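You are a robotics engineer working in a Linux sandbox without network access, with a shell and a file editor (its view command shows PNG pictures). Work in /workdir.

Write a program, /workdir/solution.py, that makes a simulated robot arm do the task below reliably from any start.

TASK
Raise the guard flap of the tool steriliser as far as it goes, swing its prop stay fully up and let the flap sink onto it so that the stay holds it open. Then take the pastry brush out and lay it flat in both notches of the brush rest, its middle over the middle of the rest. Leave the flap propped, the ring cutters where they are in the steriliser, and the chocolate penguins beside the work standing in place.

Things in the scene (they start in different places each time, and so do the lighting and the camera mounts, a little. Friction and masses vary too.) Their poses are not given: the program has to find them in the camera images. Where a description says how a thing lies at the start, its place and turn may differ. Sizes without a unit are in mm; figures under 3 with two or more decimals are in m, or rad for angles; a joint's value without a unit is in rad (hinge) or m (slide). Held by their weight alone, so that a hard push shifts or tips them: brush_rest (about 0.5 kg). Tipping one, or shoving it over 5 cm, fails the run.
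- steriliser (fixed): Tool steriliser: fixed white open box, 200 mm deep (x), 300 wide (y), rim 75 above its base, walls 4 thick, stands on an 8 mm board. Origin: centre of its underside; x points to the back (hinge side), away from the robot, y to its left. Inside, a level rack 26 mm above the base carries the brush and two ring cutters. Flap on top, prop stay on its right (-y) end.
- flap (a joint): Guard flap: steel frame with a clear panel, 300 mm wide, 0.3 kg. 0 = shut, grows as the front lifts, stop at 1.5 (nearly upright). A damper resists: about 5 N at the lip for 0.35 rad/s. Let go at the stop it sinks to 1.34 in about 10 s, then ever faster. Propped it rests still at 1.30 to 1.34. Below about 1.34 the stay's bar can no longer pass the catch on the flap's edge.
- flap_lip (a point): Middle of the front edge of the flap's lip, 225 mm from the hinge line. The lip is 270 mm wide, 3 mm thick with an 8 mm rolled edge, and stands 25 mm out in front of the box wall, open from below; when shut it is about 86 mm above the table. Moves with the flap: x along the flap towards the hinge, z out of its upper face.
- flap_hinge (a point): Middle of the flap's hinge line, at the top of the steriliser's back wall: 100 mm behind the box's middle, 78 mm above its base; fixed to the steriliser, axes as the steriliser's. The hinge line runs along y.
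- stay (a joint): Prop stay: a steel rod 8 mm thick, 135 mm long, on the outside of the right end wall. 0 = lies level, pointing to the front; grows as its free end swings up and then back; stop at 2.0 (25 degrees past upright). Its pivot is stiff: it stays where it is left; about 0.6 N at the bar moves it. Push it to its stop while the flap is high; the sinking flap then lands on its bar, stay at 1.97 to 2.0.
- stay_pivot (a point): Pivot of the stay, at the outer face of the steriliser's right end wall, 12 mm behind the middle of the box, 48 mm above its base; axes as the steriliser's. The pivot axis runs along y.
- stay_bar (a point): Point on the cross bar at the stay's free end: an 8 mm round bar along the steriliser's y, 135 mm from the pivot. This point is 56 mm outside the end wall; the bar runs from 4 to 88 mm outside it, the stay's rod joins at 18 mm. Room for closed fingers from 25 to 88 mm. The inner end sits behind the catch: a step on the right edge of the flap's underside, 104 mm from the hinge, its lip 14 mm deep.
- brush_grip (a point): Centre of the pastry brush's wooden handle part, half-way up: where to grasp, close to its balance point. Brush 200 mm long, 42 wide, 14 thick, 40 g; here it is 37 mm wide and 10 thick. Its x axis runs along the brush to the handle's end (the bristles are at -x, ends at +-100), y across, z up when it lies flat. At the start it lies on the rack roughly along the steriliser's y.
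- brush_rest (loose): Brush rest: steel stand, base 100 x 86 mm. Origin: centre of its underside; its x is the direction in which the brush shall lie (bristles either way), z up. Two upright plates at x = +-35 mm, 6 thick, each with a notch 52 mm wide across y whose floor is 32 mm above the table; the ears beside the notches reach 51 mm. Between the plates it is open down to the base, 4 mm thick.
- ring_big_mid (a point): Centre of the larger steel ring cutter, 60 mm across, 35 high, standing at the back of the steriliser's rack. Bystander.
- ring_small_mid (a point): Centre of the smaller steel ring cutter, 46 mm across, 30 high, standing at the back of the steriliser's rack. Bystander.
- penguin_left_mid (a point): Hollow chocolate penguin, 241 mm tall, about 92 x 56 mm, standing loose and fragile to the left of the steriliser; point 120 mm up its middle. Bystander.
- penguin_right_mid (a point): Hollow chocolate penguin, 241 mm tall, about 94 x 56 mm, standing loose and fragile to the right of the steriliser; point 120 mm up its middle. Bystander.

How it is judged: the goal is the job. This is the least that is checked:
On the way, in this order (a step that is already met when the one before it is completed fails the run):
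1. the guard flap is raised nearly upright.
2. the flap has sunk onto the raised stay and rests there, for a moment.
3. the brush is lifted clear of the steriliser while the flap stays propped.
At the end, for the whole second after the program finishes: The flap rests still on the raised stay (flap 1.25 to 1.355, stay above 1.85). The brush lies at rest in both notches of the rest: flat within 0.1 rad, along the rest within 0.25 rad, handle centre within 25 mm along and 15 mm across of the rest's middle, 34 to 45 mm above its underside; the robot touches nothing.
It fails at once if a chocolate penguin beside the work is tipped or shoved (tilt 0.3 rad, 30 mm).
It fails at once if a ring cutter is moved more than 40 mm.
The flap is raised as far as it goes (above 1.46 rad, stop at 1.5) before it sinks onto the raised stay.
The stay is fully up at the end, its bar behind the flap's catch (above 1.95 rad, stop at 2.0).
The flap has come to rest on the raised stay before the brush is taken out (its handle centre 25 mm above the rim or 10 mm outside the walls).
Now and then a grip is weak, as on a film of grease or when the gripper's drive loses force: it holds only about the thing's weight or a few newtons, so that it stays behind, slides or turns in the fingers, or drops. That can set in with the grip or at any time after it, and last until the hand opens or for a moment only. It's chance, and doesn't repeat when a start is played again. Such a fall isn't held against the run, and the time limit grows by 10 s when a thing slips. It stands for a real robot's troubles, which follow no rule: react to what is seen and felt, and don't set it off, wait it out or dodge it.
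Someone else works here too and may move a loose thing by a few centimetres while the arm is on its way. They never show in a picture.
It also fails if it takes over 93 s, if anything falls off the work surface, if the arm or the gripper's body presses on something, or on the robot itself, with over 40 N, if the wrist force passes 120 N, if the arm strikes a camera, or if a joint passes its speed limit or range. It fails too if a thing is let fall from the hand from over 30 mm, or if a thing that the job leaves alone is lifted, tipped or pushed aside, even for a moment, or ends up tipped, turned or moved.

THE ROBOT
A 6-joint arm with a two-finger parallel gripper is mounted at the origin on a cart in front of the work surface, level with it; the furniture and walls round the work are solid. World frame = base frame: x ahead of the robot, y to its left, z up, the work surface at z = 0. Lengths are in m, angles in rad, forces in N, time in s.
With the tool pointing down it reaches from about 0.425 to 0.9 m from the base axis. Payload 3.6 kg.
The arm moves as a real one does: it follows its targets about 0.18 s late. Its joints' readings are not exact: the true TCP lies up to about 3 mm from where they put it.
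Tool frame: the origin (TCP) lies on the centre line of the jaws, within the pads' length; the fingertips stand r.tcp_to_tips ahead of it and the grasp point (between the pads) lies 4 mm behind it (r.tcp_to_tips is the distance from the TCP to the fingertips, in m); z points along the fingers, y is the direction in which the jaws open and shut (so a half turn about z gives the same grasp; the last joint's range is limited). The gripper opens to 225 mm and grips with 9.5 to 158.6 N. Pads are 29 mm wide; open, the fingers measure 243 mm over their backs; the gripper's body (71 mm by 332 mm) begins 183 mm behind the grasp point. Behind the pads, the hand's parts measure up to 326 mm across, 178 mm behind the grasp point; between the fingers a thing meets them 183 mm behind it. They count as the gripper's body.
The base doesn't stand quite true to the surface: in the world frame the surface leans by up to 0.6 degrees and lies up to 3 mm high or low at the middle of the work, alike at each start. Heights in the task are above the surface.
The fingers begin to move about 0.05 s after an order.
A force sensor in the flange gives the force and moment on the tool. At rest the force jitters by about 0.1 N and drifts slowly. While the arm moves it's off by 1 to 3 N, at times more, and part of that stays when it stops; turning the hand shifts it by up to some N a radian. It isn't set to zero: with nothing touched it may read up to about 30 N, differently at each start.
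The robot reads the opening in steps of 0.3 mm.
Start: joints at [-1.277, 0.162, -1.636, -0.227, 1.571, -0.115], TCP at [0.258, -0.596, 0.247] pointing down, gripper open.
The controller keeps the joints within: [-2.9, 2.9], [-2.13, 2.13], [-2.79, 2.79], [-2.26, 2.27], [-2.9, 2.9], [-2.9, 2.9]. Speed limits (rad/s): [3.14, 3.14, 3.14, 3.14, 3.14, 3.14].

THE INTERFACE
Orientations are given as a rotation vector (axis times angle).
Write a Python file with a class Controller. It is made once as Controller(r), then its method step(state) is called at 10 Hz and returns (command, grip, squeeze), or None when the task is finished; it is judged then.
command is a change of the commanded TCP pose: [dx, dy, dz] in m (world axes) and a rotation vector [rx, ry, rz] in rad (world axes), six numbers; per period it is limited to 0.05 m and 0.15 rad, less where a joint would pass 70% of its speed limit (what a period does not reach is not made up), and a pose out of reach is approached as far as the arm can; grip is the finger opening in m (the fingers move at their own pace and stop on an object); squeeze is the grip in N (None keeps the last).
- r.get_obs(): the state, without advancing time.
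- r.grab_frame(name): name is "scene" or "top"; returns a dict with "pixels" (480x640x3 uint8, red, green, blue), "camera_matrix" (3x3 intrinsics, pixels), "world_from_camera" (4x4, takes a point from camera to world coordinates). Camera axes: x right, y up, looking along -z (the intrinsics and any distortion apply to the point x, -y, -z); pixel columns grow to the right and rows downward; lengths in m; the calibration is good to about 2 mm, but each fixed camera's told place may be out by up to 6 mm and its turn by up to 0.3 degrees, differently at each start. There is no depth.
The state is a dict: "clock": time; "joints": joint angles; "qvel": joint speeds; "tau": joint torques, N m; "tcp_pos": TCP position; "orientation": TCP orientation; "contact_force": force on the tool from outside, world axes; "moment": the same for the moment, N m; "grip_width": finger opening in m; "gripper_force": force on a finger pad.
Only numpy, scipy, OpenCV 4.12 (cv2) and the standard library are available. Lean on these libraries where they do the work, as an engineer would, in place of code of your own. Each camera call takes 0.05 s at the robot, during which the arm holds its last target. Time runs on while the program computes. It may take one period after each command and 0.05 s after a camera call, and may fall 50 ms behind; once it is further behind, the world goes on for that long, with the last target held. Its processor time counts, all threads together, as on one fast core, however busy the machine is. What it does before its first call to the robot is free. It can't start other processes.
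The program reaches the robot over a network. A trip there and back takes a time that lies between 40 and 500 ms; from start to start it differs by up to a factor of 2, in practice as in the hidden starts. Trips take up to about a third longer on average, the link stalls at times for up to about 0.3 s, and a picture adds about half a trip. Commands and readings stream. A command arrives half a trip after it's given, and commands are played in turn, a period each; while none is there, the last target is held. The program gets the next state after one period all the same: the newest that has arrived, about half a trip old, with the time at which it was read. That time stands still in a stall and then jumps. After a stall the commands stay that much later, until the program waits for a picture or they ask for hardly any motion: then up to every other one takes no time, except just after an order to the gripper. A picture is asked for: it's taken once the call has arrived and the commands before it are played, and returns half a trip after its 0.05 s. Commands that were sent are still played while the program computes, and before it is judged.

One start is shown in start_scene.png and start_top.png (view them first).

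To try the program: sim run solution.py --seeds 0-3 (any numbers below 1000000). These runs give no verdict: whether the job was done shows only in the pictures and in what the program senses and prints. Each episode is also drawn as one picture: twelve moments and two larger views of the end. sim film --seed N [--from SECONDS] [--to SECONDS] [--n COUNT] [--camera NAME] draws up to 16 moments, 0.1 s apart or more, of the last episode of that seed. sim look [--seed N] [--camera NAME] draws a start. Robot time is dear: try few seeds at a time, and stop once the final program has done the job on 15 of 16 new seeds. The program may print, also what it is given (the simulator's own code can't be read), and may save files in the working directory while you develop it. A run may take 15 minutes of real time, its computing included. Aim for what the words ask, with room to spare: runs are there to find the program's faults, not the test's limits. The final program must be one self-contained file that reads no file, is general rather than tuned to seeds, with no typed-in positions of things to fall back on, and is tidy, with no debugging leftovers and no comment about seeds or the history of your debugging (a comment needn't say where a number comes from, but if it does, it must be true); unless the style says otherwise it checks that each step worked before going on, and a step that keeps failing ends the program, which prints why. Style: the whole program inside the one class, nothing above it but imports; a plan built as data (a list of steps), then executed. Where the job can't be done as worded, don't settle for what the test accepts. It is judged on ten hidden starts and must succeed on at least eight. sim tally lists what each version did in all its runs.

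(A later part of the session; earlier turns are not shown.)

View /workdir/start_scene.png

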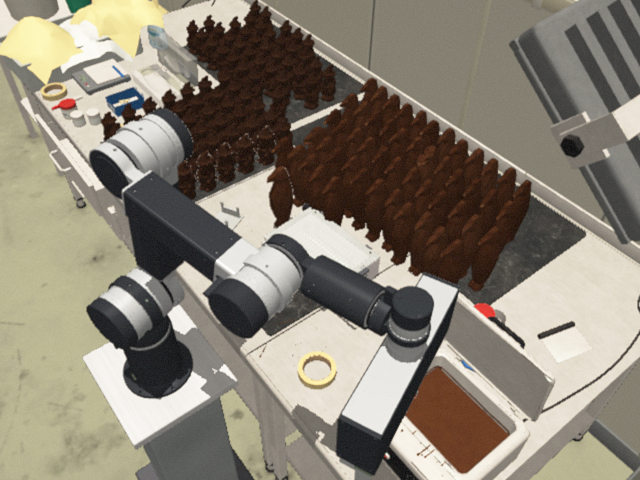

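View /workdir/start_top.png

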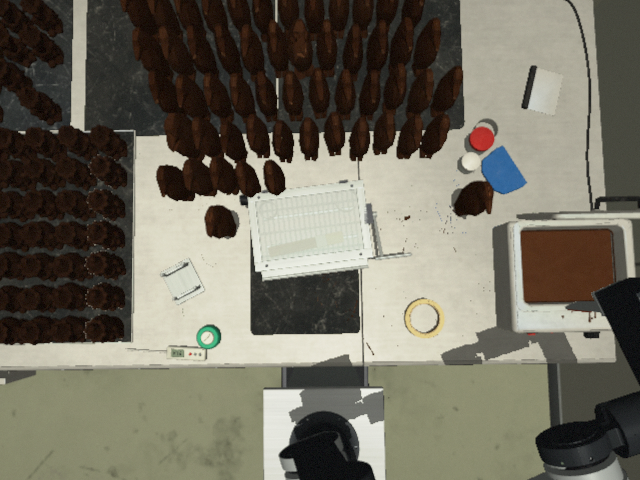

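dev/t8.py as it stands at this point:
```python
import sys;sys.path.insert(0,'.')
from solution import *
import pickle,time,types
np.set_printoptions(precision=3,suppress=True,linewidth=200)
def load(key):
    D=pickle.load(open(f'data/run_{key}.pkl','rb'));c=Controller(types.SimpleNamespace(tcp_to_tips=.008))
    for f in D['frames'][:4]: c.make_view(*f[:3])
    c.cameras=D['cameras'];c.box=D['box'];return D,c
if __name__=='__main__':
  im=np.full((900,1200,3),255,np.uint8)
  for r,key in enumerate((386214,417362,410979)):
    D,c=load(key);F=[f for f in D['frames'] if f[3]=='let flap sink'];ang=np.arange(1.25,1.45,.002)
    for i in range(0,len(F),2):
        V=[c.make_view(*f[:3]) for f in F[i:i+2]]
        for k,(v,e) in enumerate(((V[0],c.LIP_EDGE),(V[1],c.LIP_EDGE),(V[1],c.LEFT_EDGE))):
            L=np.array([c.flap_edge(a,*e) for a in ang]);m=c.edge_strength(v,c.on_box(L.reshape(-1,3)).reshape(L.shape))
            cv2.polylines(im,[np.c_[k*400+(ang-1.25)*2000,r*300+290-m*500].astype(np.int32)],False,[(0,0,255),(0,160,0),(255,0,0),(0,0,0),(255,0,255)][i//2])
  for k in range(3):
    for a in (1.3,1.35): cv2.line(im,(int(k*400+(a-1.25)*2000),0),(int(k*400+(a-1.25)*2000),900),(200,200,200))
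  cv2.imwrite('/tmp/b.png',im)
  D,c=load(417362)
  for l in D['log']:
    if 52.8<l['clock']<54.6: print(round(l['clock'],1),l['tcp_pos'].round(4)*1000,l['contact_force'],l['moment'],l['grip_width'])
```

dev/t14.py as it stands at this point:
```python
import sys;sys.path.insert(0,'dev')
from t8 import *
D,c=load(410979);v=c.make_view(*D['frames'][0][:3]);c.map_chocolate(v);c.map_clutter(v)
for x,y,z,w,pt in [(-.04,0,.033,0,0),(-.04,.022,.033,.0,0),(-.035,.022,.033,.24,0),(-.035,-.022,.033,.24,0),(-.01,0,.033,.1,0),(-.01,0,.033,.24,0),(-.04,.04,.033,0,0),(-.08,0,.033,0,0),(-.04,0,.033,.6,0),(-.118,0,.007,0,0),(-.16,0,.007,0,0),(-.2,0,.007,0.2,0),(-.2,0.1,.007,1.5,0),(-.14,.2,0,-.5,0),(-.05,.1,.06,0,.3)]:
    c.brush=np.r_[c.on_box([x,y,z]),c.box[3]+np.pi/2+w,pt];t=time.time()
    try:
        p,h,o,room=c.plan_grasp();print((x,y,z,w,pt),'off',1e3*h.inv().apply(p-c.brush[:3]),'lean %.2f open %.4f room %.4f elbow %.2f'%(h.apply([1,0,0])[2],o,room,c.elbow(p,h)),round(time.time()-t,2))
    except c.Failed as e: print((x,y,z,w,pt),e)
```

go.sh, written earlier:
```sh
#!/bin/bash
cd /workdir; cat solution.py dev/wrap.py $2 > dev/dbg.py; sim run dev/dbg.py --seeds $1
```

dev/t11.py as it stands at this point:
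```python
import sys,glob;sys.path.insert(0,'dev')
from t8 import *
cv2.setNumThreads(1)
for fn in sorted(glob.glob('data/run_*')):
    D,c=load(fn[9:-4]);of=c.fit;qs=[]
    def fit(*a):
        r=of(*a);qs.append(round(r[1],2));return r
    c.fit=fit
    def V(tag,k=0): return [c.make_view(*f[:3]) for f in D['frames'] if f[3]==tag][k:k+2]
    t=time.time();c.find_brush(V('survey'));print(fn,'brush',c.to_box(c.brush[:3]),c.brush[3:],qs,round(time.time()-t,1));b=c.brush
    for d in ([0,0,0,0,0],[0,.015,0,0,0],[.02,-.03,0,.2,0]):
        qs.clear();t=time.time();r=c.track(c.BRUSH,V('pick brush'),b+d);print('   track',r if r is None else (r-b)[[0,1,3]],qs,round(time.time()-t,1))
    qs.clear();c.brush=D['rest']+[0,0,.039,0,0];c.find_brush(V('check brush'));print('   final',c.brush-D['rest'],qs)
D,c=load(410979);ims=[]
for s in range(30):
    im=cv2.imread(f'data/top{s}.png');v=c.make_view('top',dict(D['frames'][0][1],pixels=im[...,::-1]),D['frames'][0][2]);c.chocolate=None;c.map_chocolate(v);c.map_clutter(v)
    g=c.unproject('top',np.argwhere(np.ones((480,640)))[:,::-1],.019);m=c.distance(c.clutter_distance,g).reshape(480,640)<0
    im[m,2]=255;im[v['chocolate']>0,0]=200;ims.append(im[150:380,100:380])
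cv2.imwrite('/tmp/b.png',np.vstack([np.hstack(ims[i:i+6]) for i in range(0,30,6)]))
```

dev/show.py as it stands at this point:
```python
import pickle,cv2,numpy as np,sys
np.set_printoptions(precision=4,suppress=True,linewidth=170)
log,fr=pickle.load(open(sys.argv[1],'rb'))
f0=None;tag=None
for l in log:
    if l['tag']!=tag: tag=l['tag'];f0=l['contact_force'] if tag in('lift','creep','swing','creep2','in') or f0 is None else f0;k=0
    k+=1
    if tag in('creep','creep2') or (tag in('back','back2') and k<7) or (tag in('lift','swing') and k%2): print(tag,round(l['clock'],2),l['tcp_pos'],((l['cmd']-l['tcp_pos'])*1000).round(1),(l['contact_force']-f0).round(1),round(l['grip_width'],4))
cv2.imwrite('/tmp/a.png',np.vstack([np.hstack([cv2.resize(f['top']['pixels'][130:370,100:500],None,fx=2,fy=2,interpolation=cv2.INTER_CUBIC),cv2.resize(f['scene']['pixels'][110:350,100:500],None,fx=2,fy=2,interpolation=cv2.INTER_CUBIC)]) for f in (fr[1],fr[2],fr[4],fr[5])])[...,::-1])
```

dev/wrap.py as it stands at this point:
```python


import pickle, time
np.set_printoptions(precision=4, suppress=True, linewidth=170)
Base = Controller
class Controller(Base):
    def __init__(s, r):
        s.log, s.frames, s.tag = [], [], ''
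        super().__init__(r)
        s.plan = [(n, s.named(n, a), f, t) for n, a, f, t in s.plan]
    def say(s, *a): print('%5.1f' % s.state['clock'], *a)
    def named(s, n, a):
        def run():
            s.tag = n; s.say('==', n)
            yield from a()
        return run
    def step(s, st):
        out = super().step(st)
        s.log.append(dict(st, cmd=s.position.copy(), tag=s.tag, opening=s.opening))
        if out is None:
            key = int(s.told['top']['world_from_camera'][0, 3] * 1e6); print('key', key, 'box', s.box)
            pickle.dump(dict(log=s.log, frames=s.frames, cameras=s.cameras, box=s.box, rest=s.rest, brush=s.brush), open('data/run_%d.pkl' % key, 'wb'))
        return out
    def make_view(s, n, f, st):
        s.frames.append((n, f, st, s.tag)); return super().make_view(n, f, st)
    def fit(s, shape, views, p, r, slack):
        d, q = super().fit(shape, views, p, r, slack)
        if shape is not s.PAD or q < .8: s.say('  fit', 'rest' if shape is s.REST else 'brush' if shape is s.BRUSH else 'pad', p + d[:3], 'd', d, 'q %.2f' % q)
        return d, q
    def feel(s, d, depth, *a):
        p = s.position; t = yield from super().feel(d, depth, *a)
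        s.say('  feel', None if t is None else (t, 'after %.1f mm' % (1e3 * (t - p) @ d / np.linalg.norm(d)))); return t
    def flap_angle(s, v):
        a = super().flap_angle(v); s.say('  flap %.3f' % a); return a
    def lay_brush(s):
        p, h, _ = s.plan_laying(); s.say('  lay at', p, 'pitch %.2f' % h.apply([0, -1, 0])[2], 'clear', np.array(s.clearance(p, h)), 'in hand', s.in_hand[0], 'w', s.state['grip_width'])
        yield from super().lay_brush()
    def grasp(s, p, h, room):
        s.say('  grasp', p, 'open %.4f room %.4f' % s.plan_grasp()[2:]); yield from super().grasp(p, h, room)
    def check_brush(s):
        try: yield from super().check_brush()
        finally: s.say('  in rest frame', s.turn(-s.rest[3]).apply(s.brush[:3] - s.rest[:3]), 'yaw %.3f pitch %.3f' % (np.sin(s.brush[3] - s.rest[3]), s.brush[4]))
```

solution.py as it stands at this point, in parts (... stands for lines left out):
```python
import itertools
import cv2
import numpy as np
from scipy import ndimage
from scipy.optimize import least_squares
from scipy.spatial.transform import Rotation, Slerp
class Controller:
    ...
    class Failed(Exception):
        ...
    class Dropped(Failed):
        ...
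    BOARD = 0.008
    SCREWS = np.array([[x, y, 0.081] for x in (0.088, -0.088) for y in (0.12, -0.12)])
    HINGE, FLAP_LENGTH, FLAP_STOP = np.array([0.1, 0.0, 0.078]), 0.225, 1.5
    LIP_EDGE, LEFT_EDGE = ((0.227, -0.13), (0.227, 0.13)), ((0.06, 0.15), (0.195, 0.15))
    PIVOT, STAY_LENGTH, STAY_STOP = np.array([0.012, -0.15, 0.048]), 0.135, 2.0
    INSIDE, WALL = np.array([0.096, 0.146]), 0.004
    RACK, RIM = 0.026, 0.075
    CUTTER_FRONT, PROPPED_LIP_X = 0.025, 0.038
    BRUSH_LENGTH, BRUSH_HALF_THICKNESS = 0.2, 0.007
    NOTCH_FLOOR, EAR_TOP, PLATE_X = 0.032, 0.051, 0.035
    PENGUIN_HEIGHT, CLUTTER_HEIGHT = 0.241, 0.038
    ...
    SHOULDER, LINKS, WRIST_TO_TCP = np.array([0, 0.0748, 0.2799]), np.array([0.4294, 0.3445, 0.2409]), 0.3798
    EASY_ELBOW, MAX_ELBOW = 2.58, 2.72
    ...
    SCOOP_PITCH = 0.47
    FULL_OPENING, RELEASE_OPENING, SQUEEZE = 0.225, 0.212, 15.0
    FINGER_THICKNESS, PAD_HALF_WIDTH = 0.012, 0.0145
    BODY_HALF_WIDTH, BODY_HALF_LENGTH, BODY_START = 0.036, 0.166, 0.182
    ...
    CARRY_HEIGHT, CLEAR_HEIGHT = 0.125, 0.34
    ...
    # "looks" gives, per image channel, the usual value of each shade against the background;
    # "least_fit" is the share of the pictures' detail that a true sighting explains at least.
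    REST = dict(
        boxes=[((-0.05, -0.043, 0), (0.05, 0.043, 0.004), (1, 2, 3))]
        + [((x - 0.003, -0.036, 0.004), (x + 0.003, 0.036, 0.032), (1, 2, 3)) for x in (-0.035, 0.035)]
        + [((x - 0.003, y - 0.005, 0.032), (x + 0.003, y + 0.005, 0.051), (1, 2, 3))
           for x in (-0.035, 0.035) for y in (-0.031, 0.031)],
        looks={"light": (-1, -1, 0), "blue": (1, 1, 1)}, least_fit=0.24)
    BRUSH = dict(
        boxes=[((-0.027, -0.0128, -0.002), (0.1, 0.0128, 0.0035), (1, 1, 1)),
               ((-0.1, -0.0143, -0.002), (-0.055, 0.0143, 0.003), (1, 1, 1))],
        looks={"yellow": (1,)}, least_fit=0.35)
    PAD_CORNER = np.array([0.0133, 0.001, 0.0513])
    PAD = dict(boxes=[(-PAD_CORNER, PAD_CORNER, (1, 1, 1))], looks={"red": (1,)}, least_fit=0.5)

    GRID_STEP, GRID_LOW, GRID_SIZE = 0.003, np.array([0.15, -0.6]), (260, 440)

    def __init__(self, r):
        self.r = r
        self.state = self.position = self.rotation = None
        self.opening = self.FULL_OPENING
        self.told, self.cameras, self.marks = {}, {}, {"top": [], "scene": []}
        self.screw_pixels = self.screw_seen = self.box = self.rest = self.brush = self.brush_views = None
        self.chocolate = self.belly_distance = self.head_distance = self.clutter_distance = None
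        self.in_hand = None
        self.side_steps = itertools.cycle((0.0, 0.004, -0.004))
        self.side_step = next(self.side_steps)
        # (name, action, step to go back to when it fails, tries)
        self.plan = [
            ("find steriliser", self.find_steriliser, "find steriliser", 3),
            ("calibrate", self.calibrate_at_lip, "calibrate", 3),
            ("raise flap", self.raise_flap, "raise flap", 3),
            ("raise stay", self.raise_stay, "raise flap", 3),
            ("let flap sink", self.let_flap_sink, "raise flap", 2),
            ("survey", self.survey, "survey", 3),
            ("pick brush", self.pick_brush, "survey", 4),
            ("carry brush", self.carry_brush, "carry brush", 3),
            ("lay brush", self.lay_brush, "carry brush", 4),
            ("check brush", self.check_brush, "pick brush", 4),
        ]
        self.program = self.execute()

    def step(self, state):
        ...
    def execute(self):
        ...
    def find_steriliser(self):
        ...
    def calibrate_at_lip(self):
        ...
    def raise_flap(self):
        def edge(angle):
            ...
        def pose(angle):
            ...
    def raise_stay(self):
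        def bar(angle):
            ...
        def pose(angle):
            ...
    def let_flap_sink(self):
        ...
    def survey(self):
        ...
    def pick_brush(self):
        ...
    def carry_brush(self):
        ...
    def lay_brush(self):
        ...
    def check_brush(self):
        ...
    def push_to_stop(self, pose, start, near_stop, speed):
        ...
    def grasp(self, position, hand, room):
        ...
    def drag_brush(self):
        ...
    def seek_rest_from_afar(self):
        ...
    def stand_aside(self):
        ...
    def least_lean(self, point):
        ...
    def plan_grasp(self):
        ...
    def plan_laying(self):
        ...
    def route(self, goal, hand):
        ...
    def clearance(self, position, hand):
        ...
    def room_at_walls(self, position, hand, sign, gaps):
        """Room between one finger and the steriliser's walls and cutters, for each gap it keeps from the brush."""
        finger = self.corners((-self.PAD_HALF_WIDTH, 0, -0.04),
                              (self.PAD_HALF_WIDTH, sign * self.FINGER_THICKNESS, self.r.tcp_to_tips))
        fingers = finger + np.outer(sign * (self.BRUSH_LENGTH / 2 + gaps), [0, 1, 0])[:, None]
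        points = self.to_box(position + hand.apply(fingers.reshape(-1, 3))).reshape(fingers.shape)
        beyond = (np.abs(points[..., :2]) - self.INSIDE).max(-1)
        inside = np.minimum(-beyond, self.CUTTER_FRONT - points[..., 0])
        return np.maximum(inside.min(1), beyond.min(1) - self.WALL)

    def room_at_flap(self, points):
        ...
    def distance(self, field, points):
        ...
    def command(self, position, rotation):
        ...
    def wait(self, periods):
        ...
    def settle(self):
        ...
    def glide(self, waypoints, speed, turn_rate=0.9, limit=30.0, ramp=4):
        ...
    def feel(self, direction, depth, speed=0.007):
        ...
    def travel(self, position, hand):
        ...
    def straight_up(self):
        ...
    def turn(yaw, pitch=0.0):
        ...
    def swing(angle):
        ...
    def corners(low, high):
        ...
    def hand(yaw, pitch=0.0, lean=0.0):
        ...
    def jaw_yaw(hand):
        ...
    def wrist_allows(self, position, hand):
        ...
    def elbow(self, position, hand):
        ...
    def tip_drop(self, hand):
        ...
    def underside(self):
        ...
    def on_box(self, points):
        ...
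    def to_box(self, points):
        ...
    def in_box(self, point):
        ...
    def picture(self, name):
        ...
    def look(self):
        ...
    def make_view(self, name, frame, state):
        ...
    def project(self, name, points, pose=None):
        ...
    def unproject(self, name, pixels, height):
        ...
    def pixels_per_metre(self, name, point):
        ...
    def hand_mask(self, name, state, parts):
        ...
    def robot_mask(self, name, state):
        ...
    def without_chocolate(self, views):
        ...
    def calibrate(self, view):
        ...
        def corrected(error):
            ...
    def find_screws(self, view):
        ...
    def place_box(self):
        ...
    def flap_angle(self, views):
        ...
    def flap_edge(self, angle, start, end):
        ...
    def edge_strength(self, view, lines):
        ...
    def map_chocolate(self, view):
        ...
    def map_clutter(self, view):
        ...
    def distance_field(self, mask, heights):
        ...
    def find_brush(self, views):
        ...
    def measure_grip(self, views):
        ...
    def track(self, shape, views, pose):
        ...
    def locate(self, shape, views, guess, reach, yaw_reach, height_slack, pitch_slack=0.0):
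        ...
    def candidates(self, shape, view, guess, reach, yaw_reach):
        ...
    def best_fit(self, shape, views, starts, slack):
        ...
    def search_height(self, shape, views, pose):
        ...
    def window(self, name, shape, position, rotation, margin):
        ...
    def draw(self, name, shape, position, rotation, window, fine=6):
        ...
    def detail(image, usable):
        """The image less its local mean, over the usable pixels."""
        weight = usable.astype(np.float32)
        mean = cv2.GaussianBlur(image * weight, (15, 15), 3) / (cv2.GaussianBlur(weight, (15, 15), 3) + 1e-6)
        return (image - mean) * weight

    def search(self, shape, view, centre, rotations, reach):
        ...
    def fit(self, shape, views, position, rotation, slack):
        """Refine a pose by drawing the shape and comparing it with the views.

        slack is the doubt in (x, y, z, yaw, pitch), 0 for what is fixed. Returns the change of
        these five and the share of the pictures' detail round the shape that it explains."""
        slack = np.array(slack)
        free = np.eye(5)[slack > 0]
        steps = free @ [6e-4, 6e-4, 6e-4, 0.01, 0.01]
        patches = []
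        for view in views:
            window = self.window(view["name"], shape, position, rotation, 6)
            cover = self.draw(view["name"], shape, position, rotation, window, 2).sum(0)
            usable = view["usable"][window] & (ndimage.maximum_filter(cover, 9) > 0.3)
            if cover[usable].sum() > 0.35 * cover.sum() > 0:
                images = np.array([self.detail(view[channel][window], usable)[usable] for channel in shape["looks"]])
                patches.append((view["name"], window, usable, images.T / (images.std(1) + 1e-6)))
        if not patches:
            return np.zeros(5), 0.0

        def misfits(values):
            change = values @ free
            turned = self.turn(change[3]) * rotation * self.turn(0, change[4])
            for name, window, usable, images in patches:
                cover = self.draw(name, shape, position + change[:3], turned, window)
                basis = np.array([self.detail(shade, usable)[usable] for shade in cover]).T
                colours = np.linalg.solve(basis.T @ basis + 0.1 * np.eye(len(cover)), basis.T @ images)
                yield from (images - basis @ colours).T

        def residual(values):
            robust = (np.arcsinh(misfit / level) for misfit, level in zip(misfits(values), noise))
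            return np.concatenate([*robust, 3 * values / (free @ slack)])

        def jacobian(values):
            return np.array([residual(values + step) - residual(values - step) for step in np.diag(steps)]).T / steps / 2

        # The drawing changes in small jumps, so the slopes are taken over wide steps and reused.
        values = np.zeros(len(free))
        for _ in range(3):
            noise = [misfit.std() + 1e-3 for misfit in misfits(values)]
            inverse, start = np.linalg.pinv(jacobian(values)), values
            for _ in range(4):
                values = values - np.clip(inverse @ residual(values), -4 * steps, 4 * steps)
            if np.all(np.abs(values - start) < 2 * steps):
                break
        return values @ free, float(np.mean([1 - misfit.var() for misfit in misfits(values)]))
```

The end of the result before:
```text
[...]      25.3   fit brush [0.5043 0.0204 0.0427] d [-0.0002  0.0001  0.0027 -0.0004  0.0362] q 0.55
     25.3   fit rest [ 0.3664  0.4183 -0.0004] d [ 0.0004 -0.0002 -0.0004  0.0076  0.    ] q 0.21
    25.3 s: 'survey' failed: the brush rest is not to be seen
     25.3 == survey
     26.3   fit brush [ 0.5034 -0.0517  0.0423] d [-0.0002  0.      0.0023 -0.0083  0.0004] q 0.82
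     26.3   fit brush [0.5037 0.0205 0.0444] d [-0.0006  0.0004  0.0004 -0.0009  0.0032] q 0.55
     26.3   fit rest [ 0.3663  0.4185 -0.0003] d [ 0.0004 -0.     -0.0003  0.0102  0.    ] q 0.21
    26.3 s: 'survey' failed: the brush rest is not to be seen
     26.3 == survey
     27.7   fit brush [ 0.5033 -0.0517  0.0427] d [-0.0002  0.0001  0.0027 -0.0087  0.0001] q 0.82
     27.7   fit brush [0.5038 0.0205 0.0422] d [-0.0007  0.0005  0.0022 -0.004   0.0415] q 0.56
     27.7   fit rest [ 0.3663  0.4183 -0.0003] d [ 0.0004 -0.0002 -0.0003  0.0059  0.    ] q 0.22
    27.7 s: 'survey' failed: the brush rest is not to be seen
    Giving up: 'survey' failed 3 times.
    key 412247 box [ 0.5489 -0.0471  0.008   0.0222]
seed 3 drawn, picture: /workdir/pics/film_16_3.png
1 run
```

```bash
cd /workdir; cat > dev/t15.py <<'E'
import sys,glob;sys.path.insert(0,'dev')
from t8 import *
import solution,inspect
src=inspect.getsource(solution).replace("float(np.mean([1 - misfit.var() for misfit in misfits(values)]))","np.array([1 - misfit.var() for misfit in misfits(values)])")
ns={};exec(src,ns);Controller.fit=ns['Controller'].fit
np.set_printoptions(precision=2)
for fn in sorted(glob.glob('data/run_*')):
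    D,c=load(fn[9:-4]);FS=[f for f in D['frames'] if f[3]=='survey'][:2];V=c.without_chocolate([c.make_view(*f[:3]) for f in FS])
    st=c.candidates(c.REST,V[0],np.r_[c.on_box([-.1,.37,-.008]),0,0],.2,np.pi/2);p=st[0];q=lambda V,p:c.fit(c.REST,V,p[:3],c.turn(p[3]),[.01,.01,.001,.1,0])[1]
    print(fn[9:-4],'survey',q(V,p),'false',np.max([q(V,p+d) for d in ([.015,0,0,0,0],[0,.015,0,0,0],[.07*np.cos(p[3]),.07*np.sin(p[3]),0,0,0],[0,0,0,1.57,0])][:1],0),q(V,p+[-.015*np.sin(p[3]),.015*np.cos(p[3]),0,0,0]),end=' ')
    FC=[f for f in D['frames'] if f[3]=='carry brush'][-2:]
    if FC:
        c.in_hand=(np.array([0,0,.001]),None);V=c.without_chocolate([c.make_view(*f[:3]) for f in FC]);p=D['rest'];print('hover',q(V,p),'false',q(V,p+[.03,0,0,0,0]),end='')
    print()
D,c=load(412247);ims=[]
for f in D['frames'][-2:]:
    v=c.without_chocolate([c.make_view(*f[:3])])[0];u=c.project(f[0],[.366,.418,.02]).round().astype(int)-35;w=np.s_[u[1]:u[1]+70,u[0]:u[0]+70]
    b=v['blue'][w];ims.append(np.hstack([f[1]['pixels'][w][...,::-1],cv2.cvtColor((np.clip((b-np.median(b))*900+100,0,255)*v['usable'][w]).astype(np.uint8),8)]))
cv2.imwrite('/tmp/a.png',cv2.resize(np.vstack(ims),None,fx=7,fy=7,interpolation=0))
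E
OMP_NUM_THREADS=1 python3 dev/t15.py
```

View /tmp/a.png

```text
384936 survey [0.62 0.47 0.5  0.07] false [0.04 0.02 0.06 0.  ] [0.21 0.06 0.05 0.01] hover [0.67 0.49 0.42 0.5 ] false [0.   0.02 0.01 0.  ]
386214 survey [0.82 0.64 0.71 0.47] false [0.13 0.09 0.02 0.02] [0.3  0.15 0.11 0.07] hover [0.27 0.58] false [0.   0.01 0.01 0.01]
387120 survey [0.21 0.39 0.44 0.71] false [0.14 0.03 0.06 0.  ] [0.03 0.04 0.08 0.04] hover [0.18 0.5  0.08 0.57] false [0.01 0.   0.02 0.  ]
390884 survey [0.8  0.26 0.78 0.43] false [0.1  0.05 0.01 0.02] [0.25 0.09 0.13 0.06] hover [0.84 0.39 0.54 0.43] false [0.02 0.02 0.04 0.  ]
392756 survey [0.41 0.76 0.55 0.5 ] false [0.02 0.06 0.07 0.01] [0.1  0.09 0.04 0.01] hover [0.49 0.74 0.52 0.49] false [0.01 0.01 0.03 0.01]
394222 survey [0.22 0.7  0.08 0.59] false [0.01 0.06 0.02 0.  ] [0.06 0.08 0.01 0.01] hover [0.35 0.63 0.14 0.63] false [0.01 0.04 0.02 0.  ]
410979 survey [0.35 0.75 0.24 0.54] false [0.04 0.05 0.05 0.05] [0.14 0.1  0.05 0.04] hover [0.07 0.63 0.2  0.46] false [0.11 0.03 0.09 0.02]
412247 survey [0.04 0.42 0.03 0.34] false [0.02 0.04 0.01 0.02] [0.02 0.07 0.06 0.01] 
417362 survey [0.04 0.8  0.27 0.85] false [0.1  0.04 0.   0.02] [0.01 0.11 0.06 0.05] hover [0.08 0.84 0.41 0.84] false [0.02 0.01 0.02 0.01]
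```

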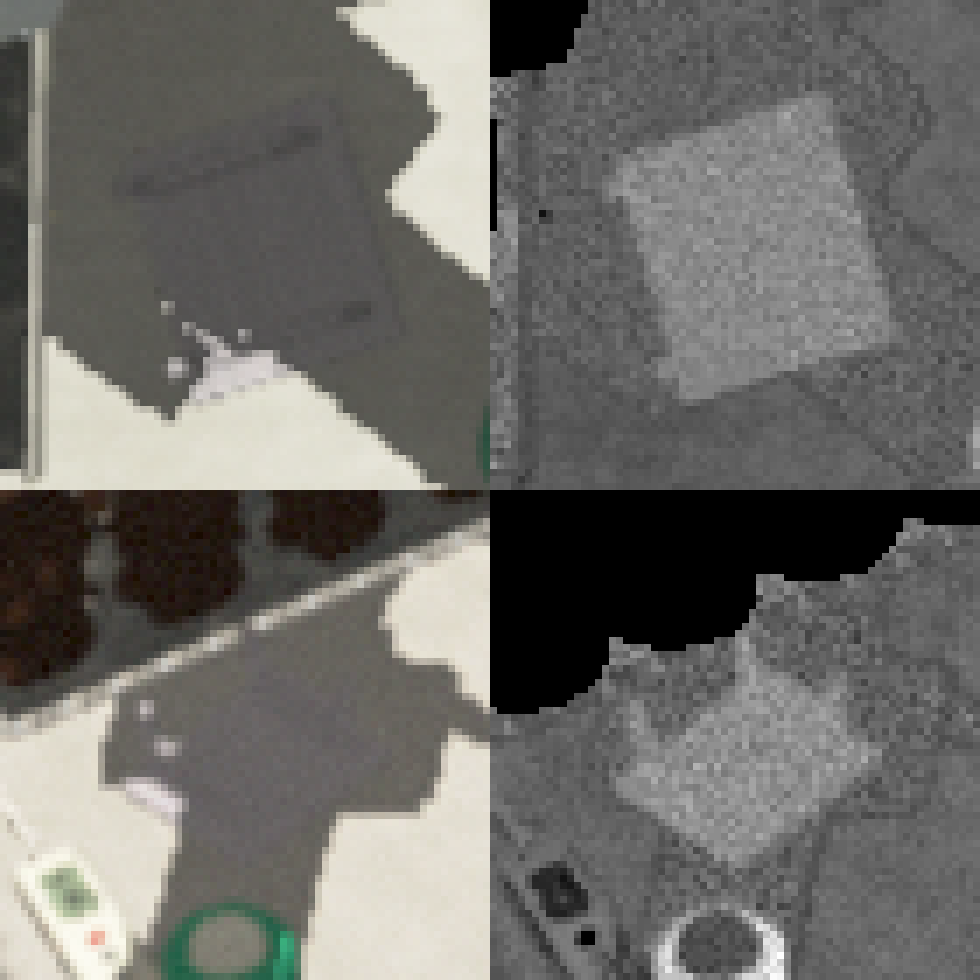

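```bash
cd /workdir; python3 - <<'E'
s=open('solution.py').read()
def rep(a,b):
    global s
    assert s.count(a)==1,(s.count(a),a)
    s=s.replace(a,b)
rep('''        return values @ free, float(np.mean([1 - misfit.var() for misfit in misfits(values)]))''','''        explained = np.reshape([1 - misfit.var() for misfit in misfits(values)], (len(patches), -1))
        return values @ free, explained.max(1).mean()''')
rep("round the shape that it explains.","round the shape that it explains,\n        each view counting with its most telling channel.")
rep('''        """The image less its local mean, over the usable pixels."""''','''        """The image less its local mean and its pixel noise, over the usable pixels."""''')
rep("return (image - mean) * weight","return cv2.GaussianBlur((image - mean) * weight, (3, 3), 0.6) * weight")
rep("least_fit=0.24","least_fit=0.27")
rep('''        finger = self.corners((-self.PAD_HALF_WIDTH, 0, -0.04),
                              (self.PAD_HALF_WIDTH, sign * self.FINGER_THICKNESS, self.r.tcp_to_tips))
        fingers = finger + np.outer(sign * (self.BRUSH_LENGTH / 2 + gaps), [0, 1, 0])[:, None]
        points = self.to_box(position + hand.apply(fingers.reshape(-1, 3))).reshape(fingers.shape)
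''','''        end = self.BRUSH_LENGTH / 2
        swept = np.array([self.corners((-self.PAD_HALF_WIDTH, sign * end, -0.04),
                                       (self.PAD_HALF_WIDTH, sign * back, self.r.tcp_to_tips))
                          for back in end + gaps + self.FINGER_THICKNESS])
        points = self.to_box(position + hand.apply(swept.reshape(-1, 3))).reshape(swept.shape)
''')
rep("Room between one finger and the steriliser's walls and cutters, for each gap it keeps from the brush.","Room between a closing finger and the steriliser's walls and cutters, for each gap it starts from.")
open('solution.py','w').write(s)
s=open('dev/t15.py').read()
s=s.replace("ns={};exec(src,ns);Controller.fit=ns['Controller'].fit","").replace("np.set_printoptions(precision=2)","R=lambda x:round(float(x),2)").replace("q=lambda V,p:c.fit(c.REST,V,p[:3],c.turn(p[3]),[.01,.01,.001,.1,0])[1]","q=lambda V,p:R(c.fit(c.REST,V,p[:3],c.turn(p[3]),[.01,.01,.001,.1,0])[1])")
open('dev/t15.py','w').write(s)
E
export OMP_NUM_THREADS=1; python3 dev/t15.py; python3 dev/t14.py | sed -n '1,10p'; dev/go.sh 3 dev/drop.py
```

```text
384936 survey 0.64 false 0.07 0.16 hover 0.7 false 0.02
386214 survey 0.83 false 0.11 0.23 hover 0.71 false 0.02
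387120 survey 0.69 false 0.13 0.15 hover 0.73 false 0.03
390884 survey 0.86 false 0.09 0.2 hover 0.76 false 0.04
392756 survey 0.74 false 0.09 0.08 hover 0.73 false 0.03
394222 survey 0.8 false 0.06 0.07 hover 0.79 false 0.05
410979 survey 0.8 false 0.07 0.25 hover 0.74 false 0.13
412247 survey 0.64 false 0.08 0.09 
417362 survey 0.92 false 0.07 0.11 hover 0.93 false 0.02
(-0.04, 0, 0.033, 0, 0) off [ 0.  0. -1.] lean 0.00 open 0.2250 room 0.0215 elbow 2.30 0.04
(-0.04, 0.022, 0.033, 0.0, 0) off [-0.    3.25 -1.  ] lean 0.00 open 0.2185 room 0.0060 elbow 2.30 0.03
(-0.035, 0.022, 0.033, 0.24, 0) off [ 0.24   3.25  -2.396] lean 0.10 open 0.2185 room 0.0058 elbow 2.41 0.03
(-0.035, -0.022, 0.033, 0.24, 0) off [-4.  -3.5 -1. ] lean 0.00 open 0.2180 room 0.0055 elbow 2.31 0.03
(-0.01, 0, 0.033, 0.1, 0) off [ 0.24  -2.25  -2.396] lean 0.10 open 0.2205 room 0.0079 elbow 2.35 0.04
(-0.01, 0, 0.033, 0.24, 0) off [-6.945 -4.75  -5.205] lean 0.20 open 0.2155 room -0.0001 elbow 2.49 0.04
(-0.04, 0.04, 0.033, 0, 0) off [-0.    4.75 -1.  ] lean 0.00 open 0.2155 room -0.0090 elbow 2.29 0.03
(-0.08, 0, 0.033, 0, 0) off [ 4. -0. -1.] lean 0.00 open 0.2120 room 0.0055 elbow 2.40 0.04
(-0.04, 0, 0.033, 0.6, 0) the hand cannot get to the brush where it lies
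(-0.118, 0, 0.007, 0, 0) off [ 0.  0. -1.] lean 0.00 open 0.2070 room 0.0035 elbow 2.54 0.05
seed 3: stopped at 29.65 s: the program stopped with an error, or used up its computing time (29.65 s, 0.82 s of it while the program computed)
  peaks (forces smoothed over 0.04 s; joint_speed as a share of its limit): {'wrist_N': 20.4, 'joint_speed': 0.46}
  printed:
    Traceback (most recent call last):
      File "/workdir/dev/dbg.py", line 983, in step
        out = super().step(st)
      File "/workdir/dev/dbg.py", line 99, in step
        return next(self.program, None)
      File "/workdir/dev/dbg.py", line 107, in execute
        yield from action()
      File "/workdir/dev/dbg.py", line 980, in run
        yield from a()
      File "/workdir/dev/dbg.py", line 211, in pick_brush
        return (yield from self.grasp(position, hand, room))
                ^^^^^^^^^^^^^^^^^^^^^^^^^^^^^^^^^^^^^^^^^^^
      File "/workdir/dev/dbg.py", line 1004, in grasp
        s.say('  grasp', p, 'open %.4f room %.4f' % s.plan_grasp()[2:]); yield from super().grasp(p, h, room)
                            ~~~~~~~~~~~~~~~~~~~~~~^~~~~~~~~~~~~~~~~~~~
    TypeError: must be real number, not list
      0.0 == find steriliser
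      0.1 == calibrate
      3.5 == raise flap
     11.8   feel (array([ 0.622 , -0.1419,  0.2923]), 'after 11.1 mm')
     12.2 == raise stay
     18.9   feel (array([ 0.6078, -0.2501,  0.1696]), 'after 10.0 mm')
     19.3 == let flap sink
     23.3   flap 1.352
     24.7   flap 1.348
     24.7 == survey
     25.1   fit brush [ 0.5034 -0.0519  0.0423] d [-0.     -0.0002  0.0023  0.0054  0.018 ] q 0.87
     25.1   fit brush [0.5042 0.0203 0.0431] d [-0.0002  0.0002  0.0031 -0.0004  0.0374] q 0.60
     25.1   fit rest [ 0.3663  0.4182 -0.0004] d [ 0.0004 -0.0002 -0.0004  0.0083  0.    ] q 0.66
     25.1 == pick brush
     29.4   fit brush [ 0.5037 -0.0517  0.0369] d [ 0.0002  0.0002 -0.0054  0.      0.    ] q 0.89
     29.4   fit brush [ 0.5031 -0.0517  0.0369] d [-0.0005  0.      0.      0.0021  0.    ] q 0.78
     29.4   fit brush [0.4612 0.0036 0.0369] d [-0.0006 -0.0013  0.     -0.0195  0.    ] q 0.22
seed 3 drawn, picture: /workdir/pics/film_17_3.png
1 run
```

```bash
cd /workdir; sed -i 's/least_fit=0.35/least_fit=0.4/; s/least_fit=0.27/least_fit=0.35/' solution.py; sed -i "s/% s.plan_grasp()\[2:\]/% (s.opening, room), 'lean %.2f' % h.apply([1,0,0])[2]/; s/if shape is not s.PAD or q < .8:/if (shape is not s.PAD and q > .3) or (shape is s.PAD and q < .8):/" dev/wrap.py; dev/go.sh 3 dev/drop.py
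```

```text
seed 3: ran (77.5 s, 3.87 s of it while the program computed)
  peaks (forces smoothed over 0.04 s; joint_speed as a share of its limit): {'wrist_N': 32.38, 'joint_speed': 0.51}; upsets: ['brush_rest was moved 25 mm at 41.3 s']
  printed:
      0.0 == find steriliser
      0.1 == calibrate
      3.5 == raise flap
     11.8   feel (array([ 0.622 , -0.1419,  0.2924]), 'after 11.1 mm')
     12.2 == raise stay
     19.0   feel (array([ 0.6082, -0.2501,  0.1693]), 'after 10.5 mm')
     19.4 == let flap sink
     23.4   flap 1.352
     24.9   flap 1.350
     24.9 == survey
     25.2   fit brush [ 0.5033 -0.0518  0.0426] d [-0.     -0.0001  0.0026  0.0045  0.0092] q 0.86
     25.2   fit brush [0.5044 0.0205 0.0424] d [-0.      0.0004  0.0024  0.0003  0.0402] q 0.59
     25.2   fit rest [ 0.3663  0.4182 -0.0007] d [ 0.0004 -0.0002 -0.0007  0.008   0.    ] q 0.65
     25.2 == pick brush
     29.5   fit brush [ 0.5035 -0.0517  0.0377] d [ 0.0002  0.0001 -0.0048  0.      0.    ] q 0.90
     29.5   fit brush [ 0.5026 -0.0522  0.0377] d [-0.0009 -0.0005  0.      0.0022  0.    ] q 0.78
     29.5   grasp [ 0.5033 -0.0518  0.0436] open 0.2250 room 0.0175 lean 0.00
     35.5   feel (array([ 0.5037, -0.0521,  0.0409]), 'after 15.1 mm')
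     38.7 == carry brush
     40.5 INJECT
    41.3 s: 'carry brush' failed: the brush slipped from the fingers
     41.3 == check brush
     44.1   fit brush [0.3715 0.063  0.0129] d [ 0.0009  0.     -0.0031 -0.0027 -0.0259] q 0.91
     44.1   fit brush [0.3799 0.1356 0.012 ] d [ 0.0004 -0.0004 -0.      0.0036  0.0432] q 0.64
     44.1   in rest frame [-0.0956 -0.3421  0.0136] yaw 0.920 pitch 0.000
    44.1 s: 'check brush' failed: the brush is -96 mm along, -342 mm across and 14 mm above the rest's origin, tilted 0.00 rad
     44.1 == pick brush
     48.0   fit brush [0.3707 0.0633 0.0129] d [-0.0008  0.0003  0.      0.0051  0.    ] q 0.66
     48.0   grasp [0.3715 0.063  0.0153] open 0.2250 room 0.0606 lean -0.10
     54.7   feel (array([0.3717, 0.0628, 0.0165]), 'after 17.9 mm')
     58.2 == carry brush
     61.1   fit brush [0.3671 0.4164 0.1207] d [ 0.0003  0.0001 -0.0005 -0.0119  0.    ] q 0.84
     61.1   fit rest [ 0.353   0.4407 -0.0007] d [-0.0001 -0.002   0.      0.0078  0.    ] q 0.65
     61.1   fit rest [ 0.3521  0.4403 -0.0007] d [0.0006 0.0002 0.     0.01   0.    ] q 0.65
     63.5   fit brush [0.3529 0.4383 0.1202] d [ 0.0001  0.0001 -0.0004 -0.0014  0.    ] q 0.83
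     63.5   fit rest [ 0.3525  0.4407 -0.0007] d [0.0004 0.0004 0.     0.0039 0.    ] q 0.70
     63.5 == lay brush
     63.5   lay at [0.3519 0.4396 0.0438] pitch 0.00 clear [0.0254 0.1436 0.0461] in hand [-0.     -0.0004  0.0055] w 0.19944
     70.2   feel (array([0.3525, 0.4397, 0.0439]), 'after 25.0 mm')
     72.0 == check brush
     75.2   fit brush [0.3535 0.4426 0.0361] d [-0.0012 -0.0011  0.0001  0.0024 -0.0484] q 0.77
     75.2   fit brush [0.4223 0.4647 0.0306] d [-0.0015  0.     -0.0014  0.0226  0.0787] q 0.56
     75.2   in rest frame [0.002  0.0018 0.0367] yaw 0.011 pitch 0.000
    75.2 s: the flap is propped and the brush lies in the rest.
    key 412247 box [ 0.5488 -0.0472  0.008   0.0222]
seed 3 drawn, picture: /workdir/pics/film_18_3.png
1 run
```

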